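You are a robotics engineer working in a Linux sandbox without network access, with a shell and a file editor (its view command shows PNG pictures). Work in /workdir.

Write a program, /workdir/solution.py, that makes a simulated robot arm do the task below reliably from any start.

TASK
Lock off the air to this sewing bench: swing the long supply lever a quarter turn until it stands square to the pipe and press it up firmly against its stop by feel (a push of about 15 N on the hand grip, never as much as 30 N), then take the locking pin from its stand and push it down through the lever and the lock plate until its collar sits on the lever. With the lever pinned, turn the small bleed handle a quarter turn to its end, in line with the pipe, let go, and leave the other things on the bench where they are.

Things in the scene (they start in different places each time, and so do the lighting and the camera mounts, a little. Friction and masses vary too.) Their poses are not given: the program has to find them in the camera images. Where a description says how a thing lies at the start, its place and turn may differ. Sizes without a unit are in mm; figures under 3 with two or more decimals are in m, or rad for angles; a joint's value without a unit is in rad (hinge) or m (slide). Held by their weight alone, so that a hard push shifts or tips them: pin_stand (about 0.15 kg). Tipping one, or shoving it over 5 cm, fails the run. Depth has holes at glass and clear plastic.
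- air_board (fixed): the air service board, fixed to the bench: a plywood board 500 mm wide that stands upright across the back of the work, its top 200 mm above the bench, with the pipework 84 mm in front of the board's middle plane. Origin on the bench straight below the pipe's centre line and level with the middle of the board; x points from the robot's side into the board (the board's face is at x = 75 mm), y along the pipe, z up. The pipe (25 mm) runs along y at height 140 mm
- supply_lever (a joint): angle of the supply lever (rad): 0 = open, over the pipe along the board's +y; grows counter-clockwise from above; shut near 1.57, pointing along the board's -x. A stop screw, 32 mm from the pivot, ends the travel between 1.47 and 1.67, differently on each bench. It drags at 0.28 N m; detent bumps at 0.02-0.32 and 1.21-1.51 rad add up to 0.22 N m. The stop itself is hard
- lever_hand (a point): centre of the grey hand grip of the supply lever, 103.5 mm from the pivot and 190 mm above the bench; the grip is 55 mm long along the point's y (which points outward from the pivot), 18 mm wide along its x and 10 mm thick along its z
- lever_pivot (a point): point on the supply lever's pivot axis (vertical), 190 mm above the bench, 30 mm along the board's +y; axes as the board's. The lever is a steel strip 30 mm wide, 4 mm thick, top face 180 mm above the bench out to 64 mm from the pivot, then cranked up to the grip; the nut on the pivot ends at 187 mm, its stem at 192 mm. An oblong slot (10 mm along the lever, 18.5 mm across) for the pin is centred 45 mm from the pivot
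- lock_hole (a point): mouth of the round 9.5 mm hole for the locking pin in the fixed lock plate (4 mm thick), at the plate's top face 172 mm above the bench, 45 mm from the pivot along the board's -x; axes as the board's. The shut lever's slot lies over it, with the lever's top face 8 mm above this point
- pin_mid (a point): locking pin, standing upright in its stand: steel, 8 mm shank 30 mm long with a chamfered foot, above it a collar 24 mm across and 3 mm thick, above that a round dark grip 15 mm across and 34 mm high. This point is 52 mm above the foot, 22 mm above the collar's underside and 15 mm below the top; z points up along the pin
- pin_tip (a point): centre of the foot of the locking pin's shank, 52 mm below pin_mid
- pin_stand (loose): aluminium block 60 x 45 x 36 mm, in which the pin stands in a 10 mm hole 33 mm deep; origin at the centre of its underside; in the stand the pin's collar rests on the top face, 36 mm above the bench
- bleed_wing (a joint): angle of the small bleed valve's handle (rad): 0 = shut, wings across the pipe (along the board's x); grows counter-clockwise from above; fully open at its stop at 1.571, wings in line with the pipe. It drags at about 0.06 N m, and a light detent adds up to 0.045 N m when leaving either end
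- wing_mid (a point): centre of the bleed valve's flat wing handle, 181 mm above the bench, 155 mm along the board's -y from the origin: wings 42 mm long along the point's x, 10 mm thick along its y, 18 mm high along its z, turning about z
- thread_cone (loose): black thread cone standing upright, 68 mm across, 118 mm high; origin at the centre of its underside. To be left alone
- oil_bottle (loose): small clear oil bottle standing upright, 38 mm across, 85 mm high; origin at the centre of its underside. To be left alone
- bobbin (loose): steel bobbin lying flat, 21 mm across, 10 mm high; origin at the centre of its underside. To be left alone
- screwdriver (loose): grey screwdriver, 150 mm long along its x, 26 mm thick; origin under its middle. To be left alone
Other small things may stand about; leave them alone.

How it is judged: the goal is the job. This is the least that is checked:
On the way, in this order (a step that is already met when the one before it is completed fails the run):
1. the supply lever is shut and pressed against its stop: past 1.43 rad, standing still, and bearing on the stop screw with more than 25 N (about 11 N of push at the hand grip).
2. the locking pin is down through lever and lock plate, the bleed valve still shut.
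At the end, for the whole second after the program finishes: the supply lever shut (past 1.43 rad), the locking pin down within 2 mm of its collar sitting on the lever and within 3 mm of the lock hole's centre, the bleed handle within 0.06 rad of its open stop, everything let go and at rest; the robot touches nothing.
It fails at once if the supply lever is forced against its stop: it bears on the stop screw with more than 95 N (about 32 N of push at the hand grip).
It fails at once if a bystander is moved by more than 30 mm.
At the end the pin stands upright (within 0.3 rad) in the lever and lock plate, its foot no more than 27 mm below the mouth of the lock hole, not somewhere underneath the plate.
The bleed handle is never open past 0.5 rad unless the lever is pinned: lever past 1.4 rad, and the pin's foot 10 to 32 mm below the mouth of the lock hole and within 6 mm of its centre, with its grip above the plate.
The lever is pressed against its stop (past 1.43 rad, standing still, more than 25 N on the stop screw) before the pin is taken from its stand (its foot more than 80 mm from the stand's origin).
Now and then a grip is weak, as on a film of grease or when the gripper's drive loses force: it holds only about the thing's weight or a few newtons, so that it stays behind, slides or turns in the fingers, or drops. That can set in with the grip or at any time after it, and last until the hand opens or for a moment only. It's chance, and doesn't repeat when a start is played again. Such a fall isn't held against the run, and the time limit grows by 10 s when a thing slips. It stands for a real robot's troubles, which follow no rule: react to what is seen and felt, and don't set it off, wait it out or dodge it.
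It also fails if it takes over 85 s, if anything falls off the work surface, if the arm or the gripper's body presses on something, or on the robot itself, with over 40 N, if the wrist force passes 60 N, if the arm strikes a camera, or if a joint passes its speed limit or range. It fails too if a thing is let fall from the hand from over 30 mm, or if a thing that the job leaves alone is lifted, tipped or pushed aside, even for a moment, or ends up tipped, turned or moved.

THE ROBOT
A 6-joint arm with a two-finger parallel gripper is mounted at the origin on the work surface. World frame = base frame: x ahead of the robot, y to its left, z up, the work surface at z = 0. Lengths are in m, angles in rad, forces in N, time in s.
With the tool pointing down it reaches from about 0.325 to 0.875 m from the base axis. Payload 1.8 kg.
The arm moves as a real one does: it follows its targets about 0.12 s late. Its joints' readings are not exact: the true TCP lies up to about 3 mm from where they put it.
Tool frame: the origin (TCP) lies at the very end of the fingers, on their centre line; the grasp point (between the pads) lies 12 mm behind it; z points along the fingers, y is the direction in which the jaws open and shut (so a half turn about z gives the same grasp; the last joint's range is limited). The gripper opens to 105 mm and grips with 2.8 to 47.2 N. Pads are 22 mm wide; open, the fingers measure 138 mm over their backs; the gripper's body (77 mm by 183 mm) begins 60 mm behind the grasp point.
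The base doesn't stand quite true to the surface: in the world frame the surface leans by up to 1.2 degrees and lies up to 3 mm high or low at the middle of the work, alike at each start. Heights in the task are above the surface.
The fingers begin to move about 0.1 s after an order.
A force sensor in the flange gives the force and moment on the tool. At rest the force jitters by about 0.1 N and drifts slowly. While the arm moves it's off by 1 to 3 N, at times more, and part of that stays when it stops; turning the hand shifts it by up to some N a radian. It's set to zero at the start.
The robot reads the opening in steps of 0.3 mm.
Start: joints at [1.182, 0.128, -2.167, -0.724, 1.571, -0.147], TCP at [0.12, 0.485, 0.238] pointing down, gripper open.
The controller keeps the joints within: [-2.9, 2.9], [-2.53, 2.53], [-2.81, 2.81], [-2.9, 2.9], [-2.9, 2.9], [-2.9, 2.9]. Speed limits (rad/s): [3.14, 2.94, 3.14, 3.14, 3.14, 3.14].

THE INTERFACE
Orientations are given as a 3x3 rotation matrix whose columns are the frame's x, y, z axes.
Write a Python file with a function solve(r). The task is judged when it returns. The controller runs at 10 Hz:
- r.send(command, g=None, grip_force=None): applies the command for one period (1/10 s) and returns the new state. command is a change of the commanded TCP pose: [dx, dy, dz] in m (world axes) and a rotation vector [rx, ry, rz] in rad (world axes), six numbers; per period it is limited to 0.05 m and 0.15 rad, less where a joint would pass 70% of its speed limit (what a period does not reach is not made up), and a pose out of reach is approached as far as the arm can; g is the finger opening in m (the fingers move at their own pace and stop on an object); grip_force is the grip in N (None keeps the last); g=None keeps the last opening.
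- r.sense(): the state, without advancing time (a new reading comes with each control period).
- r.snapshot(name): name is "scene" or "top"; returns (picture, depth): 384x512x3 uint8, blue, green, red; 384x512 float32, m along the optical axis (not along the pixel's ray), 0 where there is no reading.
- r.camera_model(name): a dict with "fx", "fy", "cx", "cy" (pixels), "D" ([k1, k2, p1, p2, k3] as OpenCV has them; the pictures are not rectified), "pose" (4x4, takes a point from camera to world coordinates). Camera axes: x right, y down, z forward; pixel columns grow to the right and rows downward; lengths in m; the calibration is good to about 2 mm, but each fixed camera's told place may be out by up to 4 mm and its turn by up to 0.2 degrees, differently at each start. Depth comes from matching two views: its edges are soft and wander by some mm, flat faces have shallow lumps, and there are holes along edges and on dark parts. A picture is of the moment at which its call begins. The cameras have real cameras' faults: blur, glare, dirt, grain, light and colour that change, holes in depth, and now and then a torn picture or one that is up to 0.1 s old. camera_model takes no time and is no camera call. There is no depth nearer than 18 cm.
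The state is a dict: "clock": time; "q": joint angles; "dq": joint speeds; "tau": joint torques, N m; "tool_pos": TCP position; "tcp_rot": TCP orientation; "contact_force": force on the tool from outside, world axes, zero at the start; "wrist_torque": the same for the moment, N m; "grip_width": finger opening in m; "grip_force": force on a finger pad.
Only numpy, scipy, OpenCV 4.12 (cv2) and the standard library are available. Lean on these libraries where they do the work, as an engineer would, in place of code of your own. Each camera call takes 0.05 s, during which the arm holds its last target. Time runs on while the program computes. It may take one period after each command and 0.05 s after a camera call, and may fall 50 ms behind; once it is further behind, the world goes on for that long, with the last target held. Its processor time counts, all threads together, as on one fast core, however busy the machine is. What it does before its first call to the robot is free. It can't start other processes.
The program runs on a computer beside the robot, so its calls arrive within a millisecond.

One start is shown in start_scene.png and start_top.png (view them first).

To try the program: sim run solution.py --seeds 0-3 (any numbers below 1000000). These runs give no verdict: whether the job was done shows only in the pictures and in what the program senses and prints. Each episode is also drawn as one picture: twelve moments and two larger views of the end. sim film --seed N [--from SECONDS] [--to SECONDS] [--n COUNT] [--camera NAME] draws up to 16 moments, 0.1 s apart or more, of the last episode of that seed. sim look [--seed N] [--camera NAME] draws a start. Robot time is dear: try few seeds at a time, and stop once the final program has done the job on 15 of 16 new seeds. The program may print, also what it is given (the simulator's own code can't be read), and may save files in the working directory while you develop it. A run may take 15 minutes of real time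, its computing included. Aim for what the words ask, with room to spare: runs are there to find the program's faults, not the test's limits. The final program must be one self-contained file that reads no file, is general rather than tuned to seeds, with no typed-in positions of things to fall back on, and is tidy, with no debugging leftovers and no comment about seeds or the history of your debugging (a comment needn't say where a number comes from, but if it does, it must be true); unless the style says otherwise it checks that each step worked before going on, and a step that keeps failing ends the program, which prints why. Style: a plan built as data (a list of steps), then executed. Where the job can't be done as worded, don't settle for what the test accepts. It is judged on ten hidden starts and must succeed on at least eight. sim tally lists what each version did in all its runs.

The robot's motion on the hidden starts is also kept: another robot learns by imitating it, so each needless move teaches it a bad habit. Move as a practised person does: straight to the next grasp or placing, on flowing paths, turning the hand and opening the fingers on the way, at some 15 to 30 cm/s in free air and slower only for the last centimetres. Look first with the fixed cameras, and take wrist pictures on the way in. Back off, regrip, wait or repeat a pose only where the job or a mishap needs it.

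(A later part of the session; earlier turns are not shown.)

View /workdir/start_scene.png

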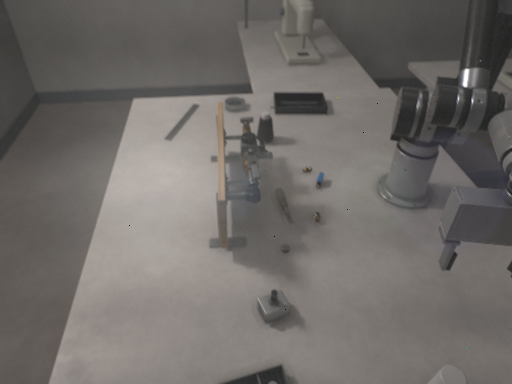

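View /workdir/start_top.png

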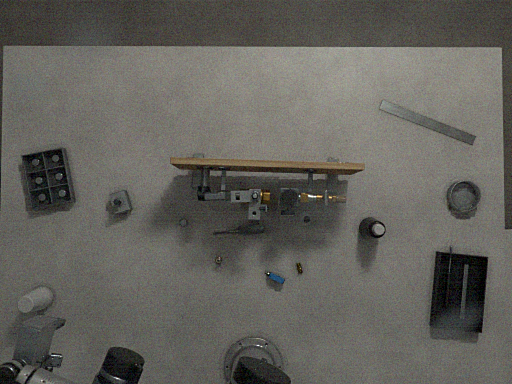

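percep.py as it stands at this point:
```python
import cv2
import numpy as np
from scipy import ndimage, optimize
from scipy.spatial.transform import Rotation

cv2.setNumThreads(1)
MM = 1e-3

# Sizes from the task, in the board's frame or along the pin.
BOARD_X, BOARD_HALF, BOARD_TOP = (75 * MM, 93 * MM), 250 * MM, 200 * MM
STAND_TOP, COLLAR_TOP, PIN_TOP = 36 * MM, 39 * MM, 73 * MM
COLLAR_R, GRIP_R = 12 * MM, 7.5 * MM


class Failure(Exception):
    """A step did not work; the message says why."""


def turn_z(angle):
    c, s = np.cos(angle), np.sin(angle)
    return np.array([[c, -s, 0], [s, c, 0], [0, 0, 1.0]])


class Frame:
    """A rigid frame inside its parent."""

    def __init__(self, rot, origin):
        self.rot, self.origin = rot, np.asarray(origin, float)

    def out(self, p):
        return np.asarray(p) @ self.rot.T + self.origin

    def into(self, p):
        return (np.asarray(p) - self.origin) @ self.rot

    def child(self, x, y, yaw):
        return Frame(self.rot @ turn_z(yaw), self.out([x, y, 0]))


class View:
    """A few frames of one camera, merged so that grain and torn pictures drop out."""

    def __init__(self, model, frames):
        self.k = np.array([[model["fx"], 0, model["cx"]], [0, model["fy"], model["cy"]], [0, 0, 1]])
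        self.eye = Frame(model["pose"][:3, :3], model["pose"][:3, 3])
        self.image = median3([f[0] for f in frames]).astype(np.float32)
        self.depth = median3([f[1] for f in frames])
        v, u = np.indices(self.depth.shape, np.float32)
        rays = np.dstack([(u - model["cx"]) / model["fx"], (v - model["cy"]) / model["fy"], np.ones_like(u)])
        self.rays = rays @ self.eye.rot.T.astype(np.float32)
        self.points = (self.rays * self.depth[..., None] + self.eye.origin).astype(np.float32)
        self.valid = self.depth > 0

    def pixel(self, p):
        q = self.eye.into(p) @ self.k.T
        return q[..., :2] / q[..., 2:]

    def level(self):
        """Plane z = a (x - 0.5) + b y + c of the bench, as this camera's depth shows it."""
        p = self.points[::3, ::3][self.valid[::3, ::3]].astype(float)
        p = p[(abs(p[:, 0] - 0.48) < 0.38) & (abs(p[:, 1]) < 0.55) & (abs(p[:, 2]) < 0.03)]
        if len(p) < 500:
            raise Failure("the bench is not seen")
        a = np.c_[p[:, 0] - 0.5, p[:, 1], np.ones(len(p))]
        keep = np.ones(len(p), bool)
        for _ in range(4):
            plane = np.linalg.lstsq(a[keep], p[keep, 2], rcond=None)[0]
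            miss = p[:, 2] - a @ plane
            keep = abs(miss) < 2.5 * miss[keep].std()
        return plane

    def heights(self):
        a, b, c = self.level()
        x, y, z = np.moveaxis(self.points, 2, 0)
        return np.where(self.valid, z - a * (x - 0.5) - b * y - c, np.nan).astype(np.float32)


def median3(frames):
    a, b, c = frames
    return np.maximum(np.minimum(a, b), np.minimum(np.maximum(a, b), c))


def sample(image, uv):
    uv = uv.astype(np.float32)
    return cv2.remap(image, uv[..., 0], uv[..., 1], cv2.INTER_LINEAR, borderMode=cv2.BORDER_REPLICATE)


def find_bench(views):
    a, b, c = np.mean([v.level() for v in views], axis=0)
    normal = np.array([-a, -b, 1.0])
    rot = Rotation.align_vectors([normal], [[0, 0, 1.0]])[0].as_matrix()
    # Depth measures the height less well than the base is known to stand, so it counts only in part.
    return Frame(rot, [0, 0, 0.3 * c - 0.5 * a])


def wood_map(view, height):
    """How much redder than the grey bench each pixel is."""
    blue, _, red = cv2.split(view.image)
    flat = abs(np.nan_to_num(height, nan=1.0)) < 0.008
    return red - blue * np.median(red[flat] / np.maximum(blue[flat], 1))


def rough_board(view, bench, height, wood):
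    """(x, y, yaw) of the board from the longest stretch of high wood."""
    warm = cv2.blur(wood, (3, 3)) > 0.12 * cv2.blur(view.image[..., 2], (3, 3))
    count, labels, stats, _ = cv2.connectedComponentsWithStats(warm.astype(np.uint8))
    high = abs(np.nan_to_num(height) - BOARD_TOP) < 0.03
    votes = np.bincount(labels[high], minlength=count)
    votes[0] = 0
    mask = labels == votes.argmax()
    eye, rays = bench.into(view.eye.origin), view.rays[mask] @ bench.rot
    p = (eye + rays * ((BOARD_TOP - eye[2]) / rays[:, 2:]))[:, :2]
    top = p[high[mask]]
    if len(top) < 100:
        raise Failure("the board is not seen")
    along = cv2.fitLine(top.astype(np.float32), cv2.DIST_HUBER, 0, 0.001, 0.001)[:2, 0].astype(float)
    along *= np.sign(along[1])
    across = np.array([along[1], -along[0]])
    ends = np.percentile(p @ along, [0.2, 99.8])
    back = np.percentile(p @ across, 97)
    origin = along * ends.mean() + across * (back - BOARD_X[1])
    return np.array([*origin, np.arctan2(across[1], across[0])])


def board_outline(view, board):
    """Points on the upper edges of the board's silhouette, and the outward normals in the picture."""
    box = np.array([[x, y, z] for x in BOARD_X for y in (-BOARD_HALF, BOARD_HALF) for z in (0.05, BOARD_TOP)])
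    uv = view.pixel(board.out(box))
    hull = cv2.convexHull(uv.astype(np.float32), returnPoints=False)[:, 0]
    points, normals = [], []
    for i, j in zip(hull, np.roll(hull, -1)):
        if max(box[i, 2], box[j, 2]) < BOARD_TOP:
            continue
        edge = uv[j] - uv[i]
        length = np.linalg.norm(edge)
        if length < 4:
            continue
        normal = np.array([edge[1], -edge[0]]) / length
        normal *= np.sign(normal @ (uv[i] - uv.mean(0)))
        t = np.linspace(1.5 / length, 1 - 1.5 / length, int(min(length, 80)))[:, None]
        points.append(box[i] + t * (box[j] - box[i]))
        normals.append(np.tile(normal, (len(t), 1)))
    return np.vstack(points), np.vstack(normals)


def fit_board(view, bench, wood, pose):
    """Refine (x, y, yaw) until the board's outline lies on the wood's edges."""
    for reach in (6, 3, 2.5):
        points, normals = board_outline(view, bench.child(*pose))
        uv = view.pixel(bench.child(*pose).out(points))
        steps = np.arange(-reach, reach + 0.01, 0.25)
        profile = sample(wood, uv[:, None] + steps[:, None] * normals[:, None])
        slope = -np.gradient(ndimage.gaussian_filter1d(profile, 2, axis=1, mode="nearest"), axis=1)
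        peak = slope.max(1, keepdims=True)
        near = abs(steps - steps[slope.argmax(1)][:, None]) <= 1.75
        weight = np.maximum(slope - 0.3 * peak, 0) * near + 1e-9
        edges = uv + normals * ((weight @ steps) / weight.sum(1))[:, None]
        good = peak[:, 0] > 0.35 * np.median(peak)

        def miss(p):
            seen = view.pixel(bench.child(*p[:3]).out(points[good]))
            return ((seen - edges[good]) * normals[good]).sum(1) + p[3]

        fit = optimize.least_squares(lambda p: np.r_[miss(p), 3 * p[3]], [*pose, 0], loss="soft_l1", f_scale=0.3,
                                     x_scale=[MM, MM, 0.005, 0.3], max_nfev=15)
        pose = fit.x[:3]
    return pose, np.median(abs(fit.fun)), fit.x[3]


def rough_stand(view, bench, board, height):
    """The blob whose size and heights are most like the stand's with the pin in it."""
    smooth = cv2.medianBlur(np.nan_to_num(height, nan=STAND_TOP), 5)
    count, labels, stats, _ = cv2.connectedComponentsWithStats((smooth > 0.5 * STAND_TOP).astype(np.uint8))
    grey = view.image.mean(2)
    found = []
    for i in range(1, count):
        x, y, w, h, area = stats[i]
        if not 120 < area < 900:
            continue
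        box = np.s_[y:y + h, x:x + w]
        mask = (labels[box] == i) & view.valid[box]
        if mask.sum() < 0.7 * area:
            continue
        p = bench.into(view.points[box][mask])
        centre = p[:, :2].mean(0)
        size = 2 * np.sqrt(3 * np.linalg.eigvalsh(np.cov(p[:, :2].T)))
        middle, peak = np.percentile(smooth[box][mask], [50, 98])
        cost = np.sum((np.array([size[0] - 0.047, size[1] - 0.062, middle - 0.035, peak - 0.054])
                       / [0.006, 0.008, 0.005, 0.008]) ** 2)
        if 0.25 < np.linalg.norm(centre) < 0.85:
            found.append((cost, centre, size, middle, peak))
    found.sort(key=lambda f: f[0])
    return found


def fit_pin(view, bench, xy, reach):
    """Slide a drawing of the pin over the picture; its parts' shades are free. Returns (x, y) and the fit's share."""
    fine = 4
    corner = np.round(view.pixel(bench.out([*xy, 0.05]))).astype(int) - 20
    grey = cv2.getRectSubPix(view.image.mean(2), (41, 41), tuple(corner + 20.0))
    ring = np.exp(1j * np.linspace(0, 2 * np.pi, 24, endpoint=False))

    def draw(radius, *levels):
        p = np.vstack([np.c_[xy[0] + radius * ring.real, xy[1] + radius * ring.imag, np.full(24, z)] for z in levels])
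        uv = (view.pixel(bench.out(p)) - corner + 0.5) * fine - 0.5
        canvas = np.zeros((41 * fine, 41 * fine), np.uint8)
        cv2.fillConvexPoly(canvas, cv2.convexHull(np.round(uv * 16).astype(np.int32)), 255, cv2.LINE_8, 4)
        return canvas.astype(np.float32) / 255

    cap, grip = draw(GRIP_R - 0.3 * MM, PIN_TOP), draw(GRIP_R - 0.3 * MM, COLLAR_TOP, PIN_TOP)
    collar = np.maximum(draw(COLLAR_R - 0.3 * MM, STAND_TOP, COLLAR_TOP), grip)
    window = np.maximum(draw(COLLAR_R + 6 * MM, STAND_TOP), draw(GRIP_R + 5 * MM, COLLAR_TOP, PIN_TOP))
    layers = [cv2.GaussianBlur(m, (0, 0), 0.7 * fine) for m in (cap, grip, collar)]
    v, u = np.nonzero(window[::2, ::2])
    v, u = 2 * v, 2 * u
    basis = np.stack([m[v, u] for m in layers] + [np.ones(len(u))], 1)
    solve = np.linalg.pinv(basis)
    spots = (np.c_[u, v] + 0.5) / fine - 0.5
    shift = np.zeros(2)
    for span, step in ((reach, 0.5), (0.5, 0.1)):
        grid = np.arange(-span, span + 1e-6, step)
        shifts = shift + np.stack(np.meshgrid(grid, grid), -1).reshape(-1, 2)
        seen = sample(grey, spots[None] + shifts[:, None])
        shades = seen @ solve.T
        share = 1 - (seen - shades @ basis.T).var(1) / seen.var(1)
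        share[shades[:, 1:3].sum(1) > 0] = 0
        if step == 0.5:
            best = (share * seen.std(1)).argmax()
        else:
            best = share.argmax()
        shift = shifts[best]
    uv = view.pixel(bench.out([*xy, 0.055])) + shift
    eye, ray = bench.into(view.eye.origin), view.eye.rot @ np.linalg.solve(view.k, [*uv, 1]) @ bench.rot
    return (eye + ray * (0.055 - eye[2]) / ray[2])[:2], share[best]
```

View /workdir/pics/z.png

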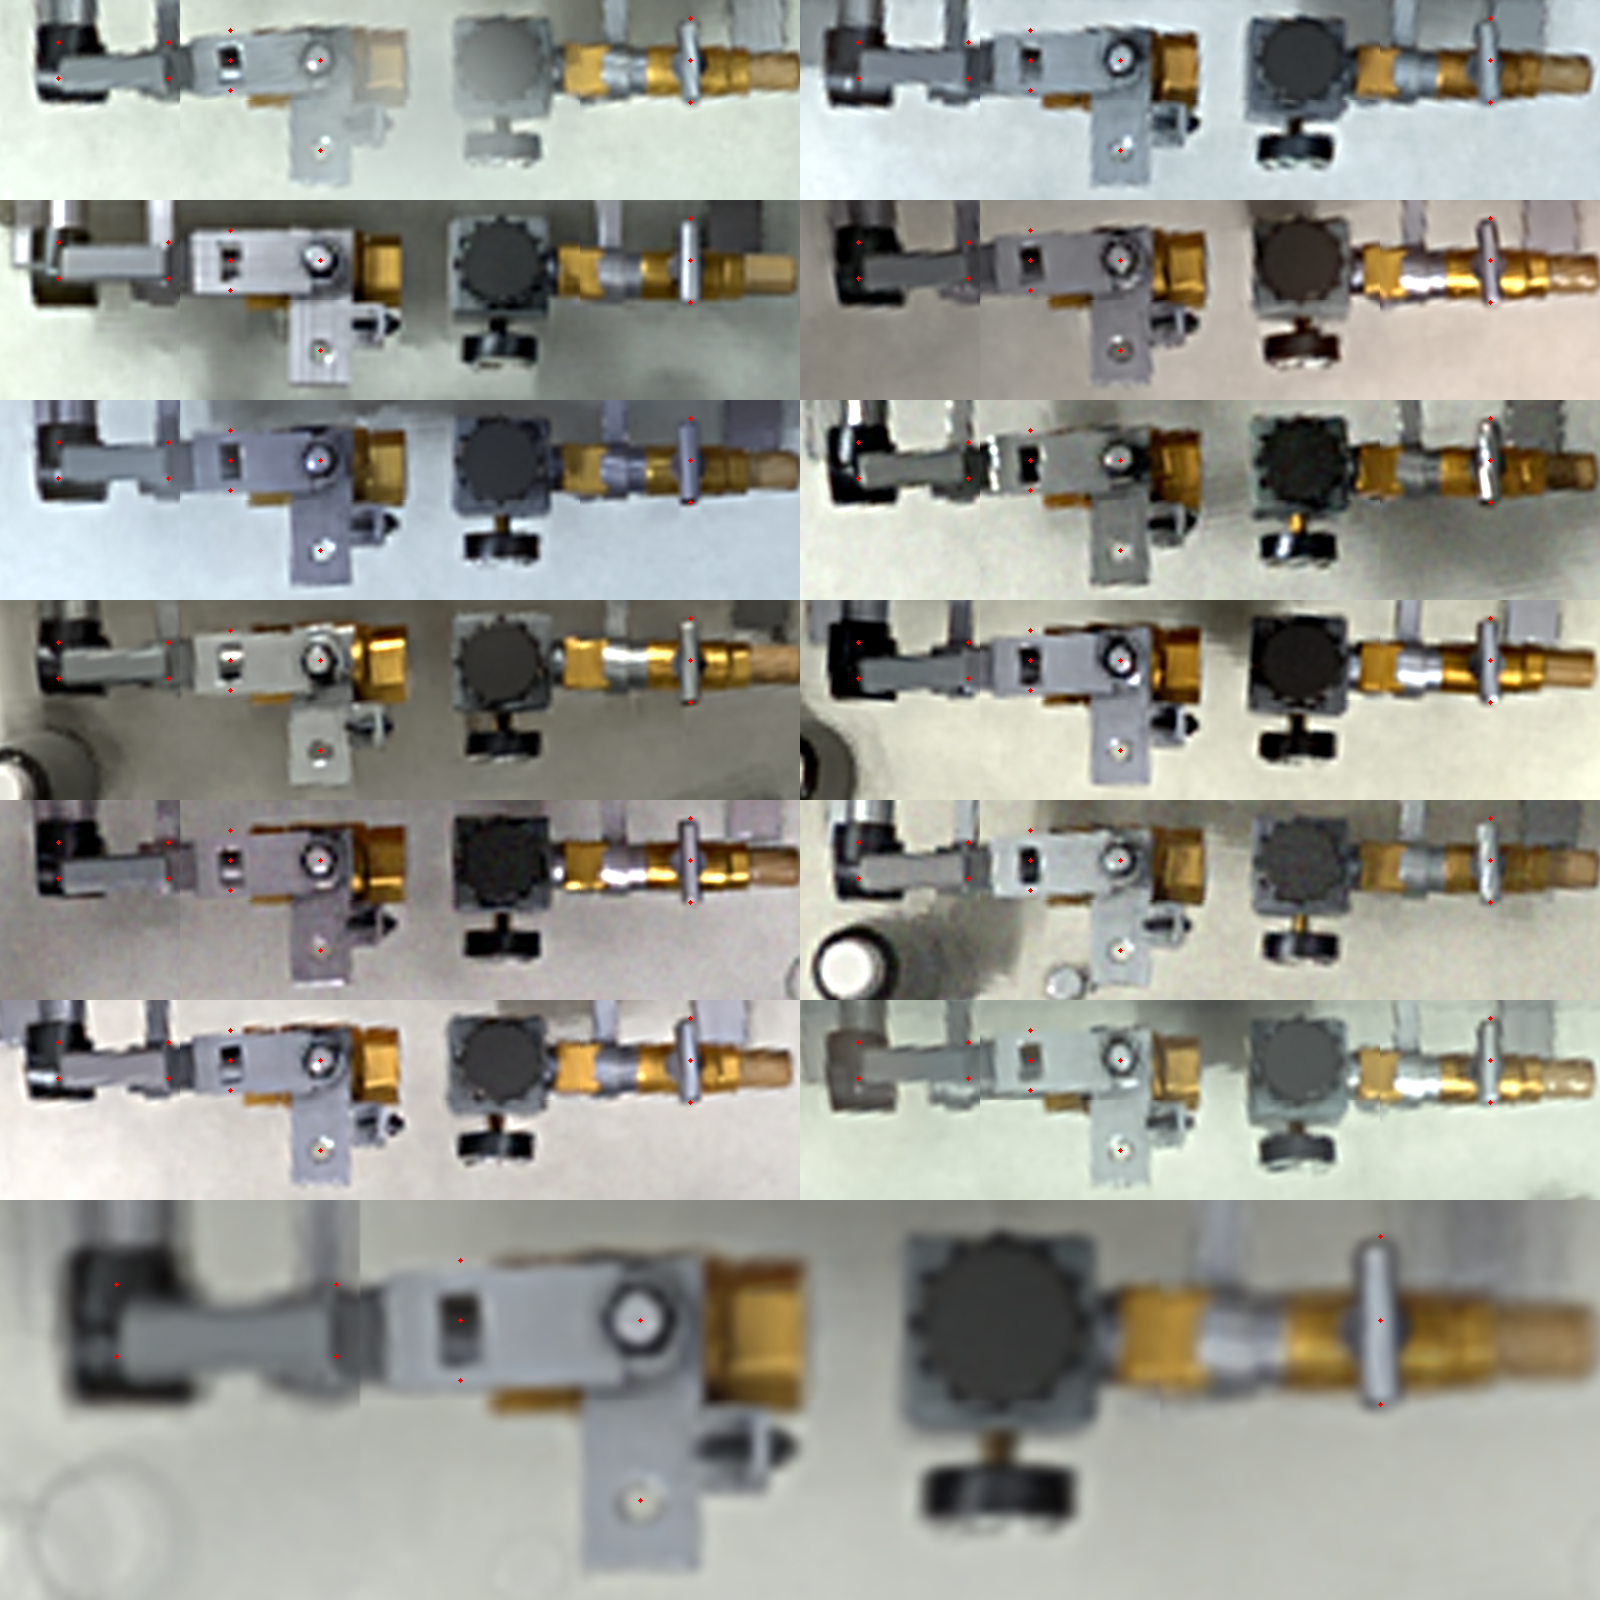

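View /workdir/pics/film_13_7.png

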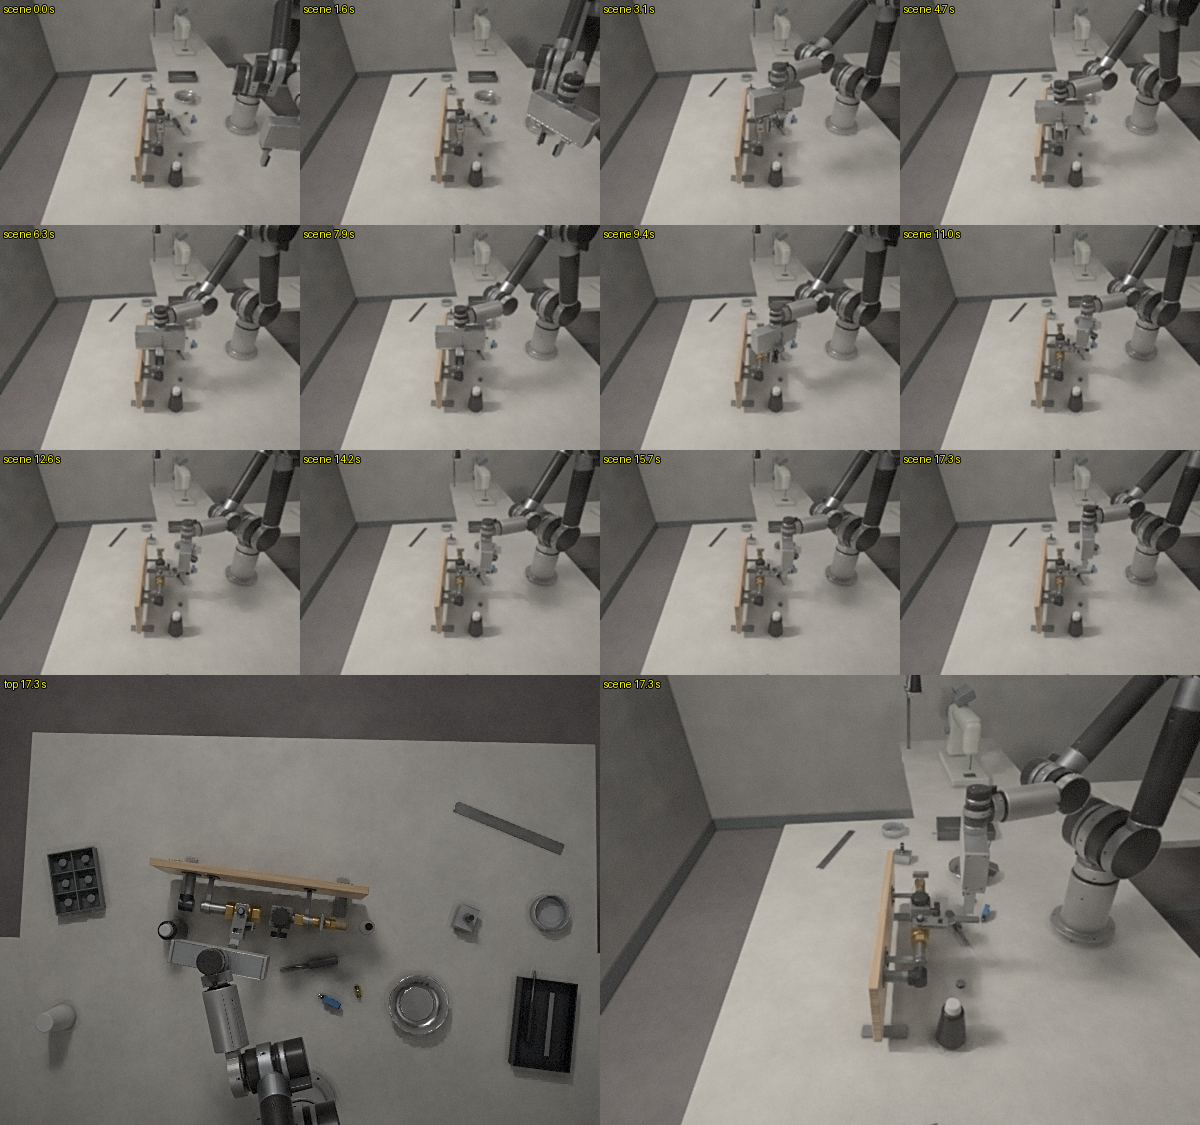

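```bash
cd /workdir; cat > solution.py <<'E'
"""Lock off the air supply: shut the lever, pin it, open the bleed valve.

The two fixed cameras give the board and the pin. Their error across the jaws is removed by
touching the lever at its stop; their error along the pads is the same at the stand and at the
lock hole, and cancels because the hand keeps its heading between the two.

A hand pose is [x, y, z, yaw] of the fingertips in the board's frame; at yaw 0 the jaws close along y.
"""
from collections import namedtuple

import cv2
import numpy as np
from scipy import ndimage, optimize
from scipy.spatial.transform import Rotation

cv2.setNumThreads(1)
MM = 1e-3
DT = 0.1

# The board and its valves, in the board's frame.
BOARD_X, BOARD_HALF, BOARD_TOP = (75 * MM, 93 * MM), 250 * MM, 200 * MM
PIVOT = np.array([0, 30]) * MM
HOLE = np.array([-45, 30]) * MM
WING = np.array([0, -155]) * MM
LEVER_R, LEVER_GRIP_WIDTH, LEVER_GRIP_Z, LEVER_TOP, PLATE_TOP = 103.5 * MM, 18 * MM, 190 * MM, 180 * MM, 172 * MM
STOP_RANGE = (1.47, 1.67)
SLOT_R, SLOT_PLAY = 45 * MM, 5.25 * MM
WING_THICKNESS = 10 * MM

# The pin; heights are from the underside of its collar.
STAND_TOP = 36 * MM
SHANK, COLLAR_TOP, PIN_TOP = 30 * MM, 3 * MM, 37 * MM
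COLLAR_R, GRIP_R = 12 * MM, 7.5 * MM

# Heights of the fingertips.
LEVER_TIPS, WING_TIPS, PASS_TIPS = 179 * MM, 177 * MM, 235 * MM
PIN_TIPS = 9 * MM

SPEED, ACCELERATION, TURN_RATE = 0.28, 0.7, 1.4
PUSH, LEVER_DRAG = 15.5, 3.0


class Failure(Exception):
    """A step did not work; the message says why."""


# ---------------------------------------------------------------- geometry

def turn_z(angle):
    c, s = np.cos(angle), np.sin(angle)
    return np.array([[c, -s, 0], [s, c, 0], [0, 0, 1.0]])


def smoothstep(t):
    t = np.clip(t, 0, 1)
    return t * t * (3 - 2 * t)


def dead_band(x, width):
    return np.sign(x) * np.maximum(np.abs(x) - width, 0)


def lever_axes(angle):
    """Unit vectors along the lever and in the direction in which it shuts."""
    c, s = np.cos(angle), np.sin(angle)
    return np.array([-s, c]), np.array([-c, -s])


class Frame:
    """A rigid frame in the world."""

    def __init__(self, rot, origin):
        self.rot, self.origin = rot, np.asarray(origin, float)

    def out(self, p):
        return np.asarray(p) @ self.rot.T + self.origin

    def into(self, p):
        return (np.asarray(p) - self.origin) @ self.rot

    def child(self, x, y, yaw):
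        return Frame(self.rot @ turn_z(yaw), self.out([x, y, 0]))


# ---------------------------------------------------------------- seeing

def median3(frames):
    a, b, c = frames
    return np.maximum(np.minimum(a, b), np.minimum(np.maximum(a, b), c))


def sample(image, uv):
    uv = uv.astype(np.float32)
    return cv2.remap(image, uv[..., 0], uv[..., 1], cv2.INTER_LINEAR, borderMode=cv2.BORDER_REPLICATE)


class View:
    """Three frames of one camera, merged so that grain and torn pictures drop out."""

    def __init__(self, r, name):
        model, frames = r.camera_model(name), [r.snapshot(name) for _ in range(3)]
        self.k = np.array([[model["fx"], 0, model["cx"]], [0, model["fy"], model["cy"]], [0, 0, 1]])
        self.eye = Frame(model["pose"][:3, :3], model["pose"][:3, 3])
        self.image = median3([f[0] for f in frames]).astype(np.float32)
        self.grey = cv2.cvtColor(self.image, cv2.COLOR_BGR2GRAY)
        depth = median3([f[1] for f in frames])
        self.valid = depth > 0
        self.points = cv2.transform(self.rays(*np.indices(depth.shape, np.float32)[::-1]) * depth[..., None],
                                    model["pose"][:3])
        self.plane = self.fit_plane()
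        a, b, c = self.plane
        x, y, z = cv2.split(self.points)
        self.height = np.where(self.valid, z - a * (x - 0.5) - b * y - c, np.nan).astype(np.float32)

    def rays(self, u, v):
        (fx, _, cx), (_, fy, cy) = self.k[:2].tolist()
        return np.stack([(u - cx) / fx, (v - cy) / fy, np.ones_like(u)], -1)

    def pixel(self, frame, p):
        q = self.eye.into(frame.out(p)) @ self.k.T
        return q[..., :2] / q[..., 2:]

    def place(self, frame, u, v, z):
        """Where the pixels' rays meet height z of the frame."""
        eye, ray = frame.into(self.eye.origin), self.rays(u, v) @ self.eye.rot.T @ frame.rot
        return (eye + ray * ((z - eye[2]) / ray[..., 2:]))[..., :2]

    def fit_plane(self):
        """The bench, z = a (x - 0.5) + b y + c, as this camera's depth shows it."""
        p = self.points[::4, ::4][self.valid[::4, ::4]].astype(float)
        p = p[(abs(p[:, 0] - 0.48) < 0.38) & (abs(p[:, 1]) < 0.55) & (abs(p[:, 2]) < 0.03)]
        if len(p) < 300:
            raise Failure("the bench is not seen")
        terms = np.c_[p[:, 0] - 0.5, p[:, 1], np.ones(len(p))]
        keep = np.ones(len(p), bool)
        for _ in range(4):
            plane = np.linalg.lstsq(terms[keep], p[keep, 2], rcond=None)[0]
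            miss = p[:, 2] - terms @ plane
            keep = abs(miss) < 2.5 * miss[keep].std()
        return plane

    def wood(self):
        """How much redder than the grey bench each pixel is."""
        blue, _, red = cv2.split(self.image)
        flat = abs(self.height) < 0.008
        return red - blue * np.median(red[flat] / np.maximum(blue[flat], 1))


def find_bench(views):
    a, b, c = np.mean([v.plane for v in views], axis=0)
    rot = Rotation.align_vectors([[-a, -b, 1.0]], [[0, 0, 1.0]])[0].as_matrix()
    # Depth gives the height less well than the base is known to stand, so it counts only in part.
    return Frame(rot, [0, 0, 0.3 * c - 0.5 * a])


def rough_board(view, bench):
    """(x, y, yaw) of the board, from the largest patch of wood at the height of its top."""
    warm = cv2.blur(view.wood(), (3, 3)) > 0.12 * cv2.blur(view.image[..., 2], (3, 3))
    count, labels = cv2.connectedComponents(warm.astype(np.uint8))
    high = abs(view.height - BOARD_TOP) < 0.03
    votes = np.bincount(labels[high & warm], minlength=count)
    if votes.max() < 100:
        raise Failure("the board is not seen")
    v, u = np.nonzero(labels == votes.argmax())
    p = view.place(bench, u, v, BOARD_TOP)
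    along = cv2.fitLine(p[high[v, u]].astype(np.float32), cv2.DIST_HUBER, 0, 0.001, 0.001)[:2, 0].astype(float)
    along *= np.sign(along[1])
    across = np.array([along[1], -along[0]])
    ends, back = np.percentile(p @ along, [0.2, 99.8]), np.percentile(p @ across, 97)
    if abs(np.ptp(ends) - 2 * BOARD_HALF) > 0.03:
        raise Failure("the wood that is seen is not as wide as the board")
    return np.array([*(along * ends.mean() + across * (back - BOARD_X[1])), np.arctan2(across[1], across[0])])


def board_outline(view, board):
    """Points on the upper edges of the board's silhouette, and their outward normals in the picture."""
    box = np.array([[x, y, z] for x in BOARD_X for y in (-BOARD_HALF, BOARD_HALF) for z in (0.05, BOARD_TOP)])
    uv = view.pixel(board, box)
    hull = cv2.convexHull(uv.astype(np.float32), returnPoints=False)[:, 0]
    points, normals = [], []
    for i, j in zip(hull, np.roll(hull, -1)):
        edge = uv[j] - uv[i]
        length = np.linalg.norm(edge)
        if length < 4 or max(box[i, 2], box[j, 2]) < BOARD_TOP:
            continue
        normal = np.array([edge[1], -edge[0]]) / length
        t = np.linspace(1.5 / length, 1 - 1.5 / length, int(min(length, 80)))[:, None]
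        points.append(box[i] + t * (box[j] - box[i]))
        normals.append(np.tile(normal * np.sign(normal @ (uv[i] - uv.mean(0))), (len(t), 1)))
    return np.vstack(points), np.vstack(normals)


def fit_board(view, bench, pose):
    """Refine (x, y, yaw) until the board's outline lies on the edges of the wood."""
    wood = view.wood()
    for reach in (6, 3, 2.5):
        points, normals = board_outline(view, bench.child(*pose))
        uv = view.pixel(bench.child(*pose), points)
        steps = np.arange(-reach, reach + 0.01, 0.25)
        profile = sample(wood, uv[:, None] + steps[:, None] * normals[:, None])
        slope = -np.gradient(ndimage.gaussian_filter1d(profile, 2, axis=1, mode="nearest"), axis=1)
        peak = slope.max(1)
        near = abs(steps - steps[slope.argmax(1), None]) <= 1.75
        weight = np.maximum(slope - 0.3 * peak[:, None], 0) * near + 1e-9
        edges = uv + normals * (weight @ steps / weight.sum(1))[:, None]
        good = peak > 0.35 * np.median(peak)

        def miss(p):
            # p[3] is the amount by which blur shrinks the wood all round.
            off = ((view.pixel(bench.child(*p[:3]), points) - edges) * normals).sum(1)
            return np.r_[off[good] + p[3], 3 * p[3]]

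        fit = optimize.least_squares(miss, [*pose, 0], loss="soft_l1", f_scale=0.3,
                                     x_scale=[MM, MM, 0.005, 0.3], max_nfev=15)
        pose = fit.x[:3]
    if np.median(abs(fit.fun)) > 0.6:
        raise Failure("the board's outline does not fit the picture")
    return pose


def rough_stand(view, frame):
    """Centre of the blob whose size and heights are most like those of the stand with its pin."""
    height = cv2.medianBlur(np.nan_to_num(view.height, nan=STAND_TOP), 5)
    _, labels, stats, _ = cv2.connectedComponentsWithStats((height > 0.5 * STAND_TOP).astype(np.uint8))
    best, least = None, 25
    for i, (x, y, w, h, area) in enumerate(stats):
        if not 120 < area < 900:
            continue
        box = np.s_[y:y + h, x:x + w]
        mask = (labels[box] == i) & view.valid[box]
        if mask.sum() < 0.7 * area:
            continue
        p = view.points[box][mask]
        sides = 2 * np.sqrt(3 * np.linalg.eigvalsh(np.cov(p[:, :2].T)))
        shape = np.r_[sides, np.percentile(height[box][mask], [50, 98])] / MM
        cost = np.sum(((shape - [47, 62, 35, 54]) / [6, 8, 5, 8]) ** 2)
        if cost < least and 0.25 < np.linalg.norm(p[:, :2].mean(0)) < 0.85:
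            best, least = frame.into(p.mean(0))[:2], cost
    if best is None:
        raise Failure("the pin's stand is not seen")
    return best


def fit_pin(view, frame, xy, seat, reach):
    """Slide a drawing of the upright pin, its collar at height seat, up to reach pixels over the picture.

    The shades of its parts are free, but the grip must be dark. Returns its (x, y) and the share
    of the picture's contrast there that the drawing explains.
    """
    fine, size = 4, 41
    middle = view.pixel(frame, [*xy, seat + PIN_TOP / 2])
    corner = np.round(middle) - size // 2
    ring = np.exp(1j * np.linspace(0, 2 * np.pi, 24, endpoint=False))

    def draw(radius, *levels):
        rim = complex(*xy) + radius * ring
        uv = view.pixel(frame, [[p.real, p.imag, seat + z] for p in rim for z in levels])
        canvas = np.zeros((size * fine, size * fine), np.float32)
        outline = np.round(((uv - corner + 0.5) * fine - 0.5) * 16).astype(np.int32)
        return cv2.fillConvexPoly(canvas, cv2.convexHull(outline), 1.0, cv2.LINE_8, 4)

    cap, grip = draw(GRIP_R, PIN_TOP), draw(GRIP_R, COLLAR_TOP, PIN_TOP)
    collar = np.maximum(draw(COLLAR_R, 0, COLLAR_TOP), grip)
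    window = np.maximum(draw(COLLAR_R + 6 * MM, 0), draw(GRIP_R + 5 * MM, COLLAR_TOP, PIN_TOP))
    v, u = 2 * np.array(np.nonzero(window[::2, ::2]))
    layers = [cv2.GaussianBlur(m, (0, 0), 0.7 * fine)[v, u] for m in (cap, grip, collar)]
    basis = np.stack(layers + [np.ones(len(u))], 1)
    inverse = np.linalg.pinv(basis)
    spots = corner + (np.c_[u, v] + 0.5) / fine - 0.5
    shift = np.zeros(2)
    for span, step, contrast in ((reach, 0.5, 1), (0.5, 0.1, 0)):
        grid = np.arange(-span, span + 1e-6, step)
        shifts = shift + np.stack(np.meshgrid(grid, grid), -1).reshape(-1, 2)
        seen = sample(view.grey, spots + shifts[:, None])
        shades = seen @ inverse.T
        share = 1 - (seen - shades @ basis.T).var(1) / (seen.var(1) + 1e-6)
        share[shades[:, 1] + shades[:, 2] > 0] = 0
        best = (share * seen.std(1) ** contrast).argmax()
        shift = shifts[best]
    return view.place(frame, *(middle + shift), seat + PIN_TOP / 2), share[best]


def fit_lever(view, board, guess):
    """The lever's angle, from the two long edges of its hand grip; None if they are not seen."""
    angles = guess + np.arange(-0.09, 0.0901, 0.002)
    along, across = (a.T[:, None] for a in lever_axes(angles))
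    line = PIVOT + (LEVER_R + np.linspace(-24, 24, 24)[:, None] * MM) * along

    def shade(side):
        xy = line + side * across
        uv = view.pixel(board, np.dstack([xy, np.full(xy.shape[:2], LEVER_GRIP_Z)]))
        return sample(view.grey, uv).reshape(len(angles), 4, -1).mean(2)

    half = LEVER_GRIP_WIDTH / 2
    left, right = (abs(shade(s * (half + 2 * MM)) - shade(s * (half - 2 * MM))) for s in (1, -1))
    score = ndimage.gaussian_filter1d(np.sqrt(left * right).mean(1), 2, mode="nearest")
    best = score.argmax()
    height = sample(view.height, view.pixel(board, np.c_[line[best], np.full(24, LEVER_GRIP_Z)])[None])
    hidden = np.mean(height > LEVER_GRIP_Z + 0.04) > 0.2
    return None if hidden or score[best] < 1.5 or best in (0, len(angles) - 1) else angles[best]


def find_obstacles(view, board, stand):
    """Top points of all that stands on the bench ahead of the robot, but for the pin's stand."""
    height = view.height[::2, ::2]
    keep = (height > 0.025) & (height < BOARD_TOP + 0.02) & (view.points[::2, ::2, 0] > 0.24)
    p = np.c_[board.into(view.points[::2, ::2][keep])[:, :2], height[keep]]
    return p[np.linalg.norm(p[:, :2] - stand, axis=1) > 0.055]


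# ---------------------------------------------------------------- moving

def rounded(corners, radius):
    """Closely spaced points along a polyline whose corners are rounded off."""
    corners = np.asarray(corners, float)
    corners = corners[np.r_[True, np.linalg.norm(np.diff(corners, axis=0), axis=1) > 1e-5]]
    lengths = np.linalg.norm(np.diff(corners, axis=0), axis=1)
    room = lengths / 2
    room[[0, -1]] = lengths[[0, -1]]
    t = np.linspace(0, 1, 20)[:, None]
    pieces = [corners[:1]]
    for i in range(1, len(corners) - 1):
        enter, leave = (corners[i] + (corners[j] - corners[i]) * min(radius, 0.99 * room[k]) / lengths[k]
                        for j, k in ((i - 1, i - 1), (i + 1, i)))
        pieces.append((1 - t) ** 2 * enter + 2 * t * (1 - t) * corners[i] + t ** 2 * leave)
    p = np.vstack(pieces + [corners[-1:]])
    s = np.r_[0, np.cumsum(np.linalg.norm(np.diff(p, axis=0), axis=1))]
    even = np.linspace(0, s[-1], max(int(s[-1] / (2 * MM)), 10))
    return np.stack([np.interp(even, s, c) for c in p.T], 1)


def route(start, corners, yaw, radius=0.04, straight=(0.03, 0.04)):
    """Poses from start past the corners; the hand turns on the way, but not on the straight ends."""
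    p = rounded([start[:3], *corners], radius)
    s = np.r_[0, np.cumsum(np.linalg.norm(np.diff(p, axis=0), axis=1))]
    first, last = min(straight[0], s[-1] / 3), min(straight[1], s[-1] / 3)
    share = ndimage.gaussian_filter1d(np.clip((s - first) / (s[-1] - first - last), 0, 1), 4, mode="nearest")
    share = (share - share[0]) / (share[-1] - share[0])
    return np.c_[p, start[3] + (yaw - start[3]) * share]


def timed(poses, speed=SPEED, first=0.03, last=0.02, ease=0.3):
    """One pose per control period, within the limits of speed, acceleration and turn rate."""
    steps = np.diff(poses, axis=0)
    ds = np.maximum(np.linalg.norm(steps[:, :3], axis=1), 1e-6)
    bend = np.r_[np.linalg.norm(np.diff(steps[:, :3] / ds[:, None], axis=0), axis=1), 0] / ds
    v = np.minimum(np.sqrt(ACCELERATION / (bend + 1e-6)), TURN_RATE * ds / (abs(steps[:, 3]) + 1e-9))
    s = np.cumsum(ds)
    v = np.minimum(np.minimum(v, speed), np.sqrt(last ** 2 + 2 * ease * (s[-1] - s)))
    v[0] = min(v[0], first)
    for order in (range(1, len(v)), range(len(v) - 2, -1, -1)):
        for i in order:
            v[i] = min(v[i], np.sqrt(v[i - order.step] ** 2 + 2 * ACCELERATION * ds[i]))
    t = np.r_[0, np.cumsum(ds / v)]
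    ticks = np.linspace(0, t[-1], int(np.ceil(t[-1] / DT)) + 1)[1:]
    return np.stack([np.interp(ticks, t, c) for c in poses.T], 1)


def clearance(poses, obstacles, below=0.0):
    """Least distance from the fingers and the gripper's body to the obstacles, taken as columns."""
    near = obstacles[(abs(obstacles[:, :2] - poses[:, :2].mean(0)) < np.ptp(poses[:, :2], axis=0) + 0.13).all(1)]
    dx, dy = (near[None, :, i] - poses[:, i, None] for i in (0, 1))
    c, s = np.cos(poses[:, 3:4]), np.sin(poses[:, 3:4])
    x, y, z = abs(c * dx + s * dy), abs(c * dy - s * dx), poses[:, 2:3] - near[:, 2]
    least = 1.0
    for half_x, half_y, rise in ((12 * MM, 40 * MM, -below), (39 * MM, 92 * MM, 72 * MM)):
        gaps = np.maximum(x - half_x, 0) ** 2 + np.maximum(y - half_y, 0) ** 2 + np.maximum(z + rise, 0) ** 2
        least = min(least, np.sqrt(gaps.min(initial=1.0)))
    return least


class Arm:
    """The arm, commanded and read in the board's frame."""

    DOWN = np.diag([1.0, -1, -1])

    def __init__(self, r, frame):
        self.r, self.frame, self.state = r, frame, r.sense()
        self.sent = self.state["tool_pos"].copy(), self.state["tcp_rot"].copy()
        self.target = self.pose
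        self.forces = [self.state["contact_force"] @ frame.rot]

    @property
    def pose(self):
        x = self.state["tcp_rot"][:, 0] @ self.frame.rot
        return np.r_[self.frame.into(self.state["tool_pos"]), np.arctan2(x[1], x[0])]

    @property
    def width(self):
        return self.state["grip_width"]

    @property
    def twist(self):
        return self.state["wrist_torque"] @ self.frame.rot[:, 2]

    def force(self, periods=1):
        return np.mean(self.forces[-periods:], axis=0)

    def send(self, pose, opening=None, grip=None):
        self.target = np.array(pose, float)
        pos, rot = self.frame.out(self.target[:3]), self.frame.rot @ turn_z(self.target[3]) @ self.DOWN
        turn = Rotation.from_matrix(rot @ self.sent[1].T).as_rotvec()
        self.state = self.r.send(np.r_[pos - self.sent[0], turn], opening, grip)
        self.sent = pos, rot
        self.forces.append(self.state["contact_force"] @ self.frame.rot)

    def hold(self, periods=1, opening=None, grip=None):
        for _ in range(periods):
            self.send(self.target, opening, grip)

    def follow(self, poses, opening=None, watch=None):
        """Move through free air; an unexpected contact stops the arm."""
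        for pose in poses:
            self.send(pose, opening)
            if np.linalg.norm(self.force()) > 25:
                self.send(self.pose)
                raise Failure("the hand ran into something")
            if watch:
                watch()

    def close(self, grip):
        """Shut the fingers and return the width at which they stop."""
        self.hold(2, 0.0, grip)
        for _ in range(12):
            before = self.width
            if self.state["grip_force"] > 0.7 * grip:
                break
            self.hold()
            if before - self.width < 0.5 * MM:
                break
        return self.width


# ---------------------------------------------------------------- the job

class Job:
    """The steps of the job, and what they have found out so far."""

    def __init__(self, r):
        self.r = r
        self.arm = None
        self.shift = np.zeros(2)

    def look(self):
        top, side = View(self.r, "top"), View(self.r, "scene")
        bench = find_bench([top, side])
        from_top = fit_board(top, bench, rough_board(top, bench))
        try:
            from_side = fit_board(side, bench, from_top)
        except Failure:
            from_side = from_top
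        trust = np.array([0.5, 0.3, 0.4])
        self.board = bench.child(*(from_top + trust * (from_side - from_top)))
        # Each camera has its own error, so each measures from the board as it sees it.
        self.top_board, side_board = bench.child(*from_top), bench.child(*from_side)
        pin, share = fit_pin(top, self.top_board, rough_stand(top, self.top_board), STAND_TOP, 5)
        if share < 0.4:
            raise Failure("the pin is not seen in its stand")
        second, share = fit_pin(side, side_board, pin, STAND_TOP, 2.5)
        print("DBG pin", pin * 1e3, (second - pin) * 1e3, share, (from_side - from_top) * 1e3)
        if share > 0.4 and abs(second[0] - pin[0]) < 4 * MM:
            pin[0] += 0.3 * (second[0] - pin[0])
        self.pin = pin
        self.obstacles = find_obstacles(top, self.top_board, pin)
        self.arm = Arm(self.r, self.board)

    def lever_pose(self, angle):
        return np.array([*(PIVOT + LEVER_R * lever_axes(angle)[0]), LEVER_TIPS, angle - np.pi / 2])

    def reach_lever(self):
        arm, goal = self.arm, self.lever_pose(0.04)
        path = route(arm.target, [[*goal[:2], PASS_TIPS + 0.01], goal[:3]], goal[3], straight=(0, 0.05))
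        arm.follow(timed(path, last=0.04), opening=48 * MM)
        arm.hold()
        if np.linalg.norm((arm.pose - goal)[:3]) > 6 * MM:
            raise Failure("the hand did not get down to the lever")

    def swing_lever(self):
        """Carry the lever round between loosely closed jaws, to just short of the earliest stop."""
        arm = self.arm
        arc = np.array([self.lever_pose(a) for a in np.linspace(arm.target[3] + np.pi / 2, 1.37, 80)])
        for pose in timed(arc, speed=0.13, last=0.02, ease=0.2):
            narrowing = smoothstep((pose[3] - arc[0, 3]) / 0.3)
            arm.send(pose, (48 - 27 * narrowing) * MM, 11)
            if np.linalg.norm(arm.force()) > 25:
                raise Failure("the lever is blocked")

    def press_lever(self):
        """Creep on until the push has risen to PUSH, hold it, let go, and check it against the free hand."""
        arm = self.arm
        angle, free, held = arm.target[3] + np.pi / 2, [], 0
        for _ in range(70):
            against = -arm.force()[:2] @ lever_axes(angle)[1]
            if len(free) < 4 or against < np.median(free) + 2.5:
                free.append(against)
            push = against - np.median(free[-8:]) + LEVER_DRAG
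            held = held + 1 if abs(push - PUSH) < 2 else 0
            if held == 4:
                break
            if angle > STOP_RANGE[1] + 0.15:
                raise Failure("the lever's stop was not felt")
            angle += np.clip(dead_band(PUSH - push, 1) * 0.1 * MM, -2 * MM, 1.3 * MM) / LEVER_R
            arm.send(self.lever_pose(angle))
        else:
            raise Failure("the push on the lever did not settle")
        pressed, pose, width = arm.force(2), arm.pose, arm.width
        arm.hold(2, 44 * MM)
        push = (arm.force() - pressed)[:2] @ lever_axes(angle)[1]
        self.pad = pose[:2] - width / 2 * lever_axes(pose[3] + np.pi / 2)[1]
        self.pad_angle = pose[3] + np.pi / 2
        grip = self.pad + (LEVER_GRIP_WIDTH / 2 - 0.6 * MM) * lever_axes(self.pad_angle)[1] - PIVOT
        self.stop_angle = np.arctan2(-grip[0], grip[1])
        print("DBG push", push, self.stop_angle, self.pad_angle, width)
        if push < 12:
            raise Failure(f"the push on the lever was only {push:.0f} N")
        strip = [[*(PIVOT + r * lever_axes(self.stop_angle)[0] + s * lever_axes(self.stop_angle)[1]), 195 * MM]
                 for r in np.arange(60, 135, 8) * MM for s in (-12 * MM, 12 * MM)]
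        self.obstacles = np.vstack([self.obstacles, strip])

    def bridge(self, high, low, yaw, below):
        """Corners of the lowest clear way from a point over the valves to one over the bench."""
        options = [[high, high + share * np.r_[(low - high)[:2], 0], np.r_[low[:2], z]]
                   for z in np.linspace(low[2], high[2], 4) for share in (0.0, 0.3, 0.55)]
        for corners in options:
            way = rounded(corners, 0.04)[::5]
            if clearance(np.c_[way, np.full(len(way), yaw)], self.obstacles, below) > 25 * MM:
                return corners
        return [high, np.r_[low[:2], high[2]]]

    def reach_pin(self):
        arm = self.arm
        goal = np.r_[self.pin + self.shift, STAND_TOP + PIN_TIPS]
        headings = sorted(np.arange(-1.2, 1.21, 0.1), key=abs)
        gaps = [min(clearance(np.array([[*goal, yaw]]), self.obstacles), 20 * MM) for yaw in headings]
        self.pin_yaw = headings[np.argmax(gaps)]
        print("DBG yaw", self.pin_yaw, gaps[0])
        corners = self.bridge(np.r_[arm.target[:2], PASS_TIPS], goal + [0, 0, 0.075], self.pin_yaw, 0)
        arm.follow(timed(route(arm.target, [*corners, goal], self.pin_yaw)), opening=40 * MM)

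    def gauge_lever(self):
        """Compare where the shut lever is seen with where it was felt."""
        angle = fit_lever(View(self.r, "top"), self.top_board, self.stop_angle)
        print("DBG lever seen", angle, self.stop_angle)
        if angle is None:
            return
        if angle < STOP_RANGE[0] - 0.035:
            raise Failure("the lever is not shut")
        across = lever_axes(angle)[1]
        corner = 11 * MM * abs(angle - self.pad_angle)
        self.shift = across * ((self.pad - PIVOT) @ across + corner + LEVER_GRIP_WIDTH / 2 - 0.6 * MM)
        self.stop_angle = angle
        print("DBG shift", self.shift * 1e3)

    def grip_pin(self):
        arm = self.arm
        width = arm.close(30)
        if abs(width - 2 * GRIP_R) > 2.5 * MM:
            raise Failure("the fingers did not close on the pin's grip")
        along = turn_z(self.pin_yaw)[:2, 0]
        self.in_hand = along * ((self.pin + self.shift - arm.pose[:2]) @ along)
        self.tips = arm.pose[2] - STAND_TOP

    def check_hold(self):
        if self.arm.width < 2 * GRIP_R - 3 * MM:
            raise Failure("the pin slipped from the fingers")

    def carry_pin(self):
        arm = self.arm
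        aim = HOLE + self.shift - self.in_hand
        goal = np.r_[aim, LEVER_TOP + SHANK + self.tips + 8 * MM]
        corners = self.bridge(goal + [0, 0, 0.04], arm.target[:3] + [0, 0, 0.08], self.pin_yaw, SHANK + self.tips)
        arm.follow(timed(route(arm.target, [*corners[::-1], goal], self.pin_yaw), last=0.02), watch=self.check_hold)

    def insert_pin(self):
        arm = self.arm
        aim = HOLE + self.shift - self.in_hand
        seated = LEVER_TOP + self.tips
        trim, z = np.zeros(2), arm.target[2]
        zero, stuck, last = None, 0, 1
        for i in range(120):
            self.check_hold()
            depth = LEVER_TOP + SHANK + self.tips - arm.pose[2]
            if depth < -2.5 * MM or zero is None:
                zero = arm.force(3)
            force = arm.force() - zero
            if arm.pose[2] < seated + 4 * MM and force[2] > 7:
                print("DBG seated", (arm.pose[:2] - HOLE - self.shift + self.in_hand) * 1e3, (arm.pose[2] - seated) * 1e3)
                return
            side = dead_band(force[:2], 2.0)
            if side.any() and depth > -2 * MM:
                give = np.clip(side * 0.1 * MM, -0.6 * MM, 0.6 * MM)
                aim = aim + give
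            elif force[2] < 3:
                trim += np.clip(0.35 * (aim - arm.pose[:2]), -0.5 * MM, 0.5 * MM)
            fast = 12 * MM < depth < 22 * MM
            z -= np.clip((10 - force[2]) * 0.13 * MM * (2 if fast else 1), -2 * MM, 3 * MM)
            arm.send([*(aim + trim), z, self.pin_yaw])
            stuck = stuck + 1 if force[2] > 5 else 0
            if stuck > 15:
                break
        raise Failure("the pin did not go in")

    def reach_wing(self):
        arm = self.arm
        arm.hold(2, 34 * MM)
        goal = np.r_[WING + self.shift, WING_TIPS]
        corners = [[*arm.target[:2], PASS_TIPS + 0.015], [*goal[:2], PASS_TIPS], goal]
        arm.follow(timed(route(arm.target, corners, 0.0, radius=0.03)))

    def turn_wing(self):
        arm = self.arm
        arm.hold()
        zero, twist = arm.force(), arm.twist
        if abs(arm.close(14) - WING_THICKNESS) > 6 * MM:
            raise Failure("the fingers did not close on the bleed handle")
        pose = arm.target.copy()
        for yaw in np.r_[smoothstep(np.arange(1, 19) / 18) * 1.6, [1.6] * 3]:
            pose[:3] += np.clip(dead_band(arm.force() - zero, 3) * 0.07 * MM, -MM, MM)
            pose[3] = yaw
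            arm.send(pose)
        print("DBG wing", arm.pose, arm.twist - twist, arm.width)

    def withdraw(self):
        arm = self.arm
        arm.hold(2, 34 * MM)
        arm.follow(timed(route(arm.target, [[*arm.target[:2], PASS_TIPS]], arm.target[3])))


Step = namedtuple("Step", "name action tries")

PLAN = [
    Step("find the board and the pin", Job.look, 3),
    Step("reach the supply lever", Job.reach_lever, 1),
    Step("swing the lever", Job.swing_lever, 1),
    Step("press the lever against its stop", Job.press_lever, 1),
    Step("reach the pin", Job.reach_pin, 1),
    Step("check the lever", Job.gauge_lever, 1),
    Step("grip the pin", Job.grip_pin, 1),
    Step("carry the pin to the lever", Job.carry_pin, 1),
    Step("push the pin home", Job.insert_pin, 1),
    Step("reach the bleed handle", Job.reach_wing, 1),
    Step("open the bleed valve", Job.turn_wing, 1),
    Step("let go", Job.withdraw, 1),
]


def solve(r):
    job = Job(r)
    for step in PLAN:
        for _ in range(step.tries):
            try:
                print("DBG step %.1f" % r.sense()["clock"], step.name)
                step.action(job)
                break
            except Failure as why:
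                print(f"{step.name}: {why}")
        else:
            print(f"Stopped: could not {step.name}.")
            return
    print("The air is locked off and the bleed valve is open.")
E
cat > wrap.txt <<'E'

# ---- dev logging wrapper
import pickle as _pk, sys as _sys, os as _os, hashlib as _h
_solve = solve
class _R:
    def __init__(s, r): s.r=r; s.log=[]; s.snaps=[]; s.job=None
    def send(s, c, g=None, f=None):
        st=s.r.send(c,g,f); fr=_sys._getframe(1); arm=fr.f_locals.get('self'); names=[]
        while fr and fr.f_code.co_name!='solve':
            if isinstance(fr.f_locals.get('self'),Job): names.append(fr.f_code.co_name); s.job=fr.f_locals['self']
            fr=fr.f_back
        s.log.append(dict(st,g=g,f=f,target=arm.target.copy(),step='/'.join(names[::-1]))); return st
    def sense(s): return s.r.sense()
    def camera_model(s,n): return s.r.camera_model(n)
    def snapshot(s,n):
        t=s.r.sense()['clock']; x=s.r.snapshot(n); s.snaps.append((t,n,x)); return x
def solve(r):
    np.set_printoptions(precision=2,suppress=True,linewidth=200)
    w=_R(r)
    try: _solve(w)
    finally:
        for n in ('top','scene'):
            for i in range(3): w.snapshot(n)
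        cams={n:r.camera_model(n) for n in('top','scene')}
        name=_h.md5(cams['top']['pose'].tobytes()).hexdigest()[:4]
        j=w.job
        info={k:((v.rot,v.origin) if isinstance(v,Frame) else v) for k,v in (vars(j) if j else {}).items() if isinstance(v,(Frame,np.ndarray,float))}
        _pk.dump(dict(log=w.log,snaps=w.snaps,cams=cams,info=info),open('logs/%s.pkl'%name,'wb')); print('LOG',name)
E
cat > dev.sh <<'E'
#!/bin/bash
cd /workdir; mkdir -p logs; cat solution.py wrap.txt > dev.py; sim run dev.py --seeds $1
E
chmod +x dev.sh
cat > show.py <<'E'
import pickle,sys,numpy as np
np.set_printoptions(precision=1,suppress=True,linewidth=220,floatmode='fixed')
d=pickle.load(open(f'logs/{sys.argv[1]}.pkl','rb'));R,o=d['info']['board']
f=lambda a,w=6,p=1:' '.join('%*.*f'%(w,p,x) for x in a)
for s in d['log']:
    if len(sys.argv)>2 and not any(k in s['step'] for k in sys.argv[2:]):continue
    p=(s['tool_pos']-o)@R;x=s['tcp_rot'][:,0]@R;t=s['target']
    print('%5.2f %-12s'%(s['clock'],s['step'][-12:]),'cmd',f(t[:3]*1e3),'%6.3f'%t[3],'pos',f(p*1e3),'%6.3f'%np.arctan2(x[1],x[0]),'F',f(s['contact_force']@R,5),'T',f(s['wrist_torque']@R,5,2),'w %.1f %.0f'%(s['grip_width']*1e3,s['grip_force']))
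E
./dev.sh 0
```

```text
seed 0: ran (22.05 s)
  peaks (forces smoothed over 0.04 s; joint_speed as a share of its limit): {'wrist_N': 21.57, 'joint_speed': 0.42}
  printed:
    DBG step 0.0 find the board and the pin
    DBG pin [-124.05  224.93] [-0.82  2.77] 0.8530411370832889 [-8.29 -4.21 -2.29]
    DBG step 0.3 reach the supply lever
    DBG step 3.4 swing the lever
    DBG step 4.9 press the lever against its stop
    DBG push 14.619476977199776 1.4845427414623753 1.530768706405432 0.021165000000000003
    DBG step 7.0 reach the pin
    DBG yaw 1.1102230246251565e-15 0.02
    DBG step 9.2 check the lever
    DBG lever seen 1.4885427414623753 1.4845427414623753
    DBG shift [-0.   -0.06]
    DBG step 9.3 grip the pin
    DBG step 9.7 carry the pin to the lever
    DBG step 11.9 push the pin home
    DBG seated [0.66 0.45] -0.04876169304685041
    DBG step 14.8 reach the bleed handle
    DBG step 16.9 open the bleed valve
    DBG wing [-0.   -0.15  0.18  1.59] -0.19595584493689067 0.009945
    DBG step 19.4 let go
    The air is locked off and the bleed valve is open.
    LOG 7cdd
seed 0 drawn, picture: /workdir/pics/film_14_0.png
1 run
```

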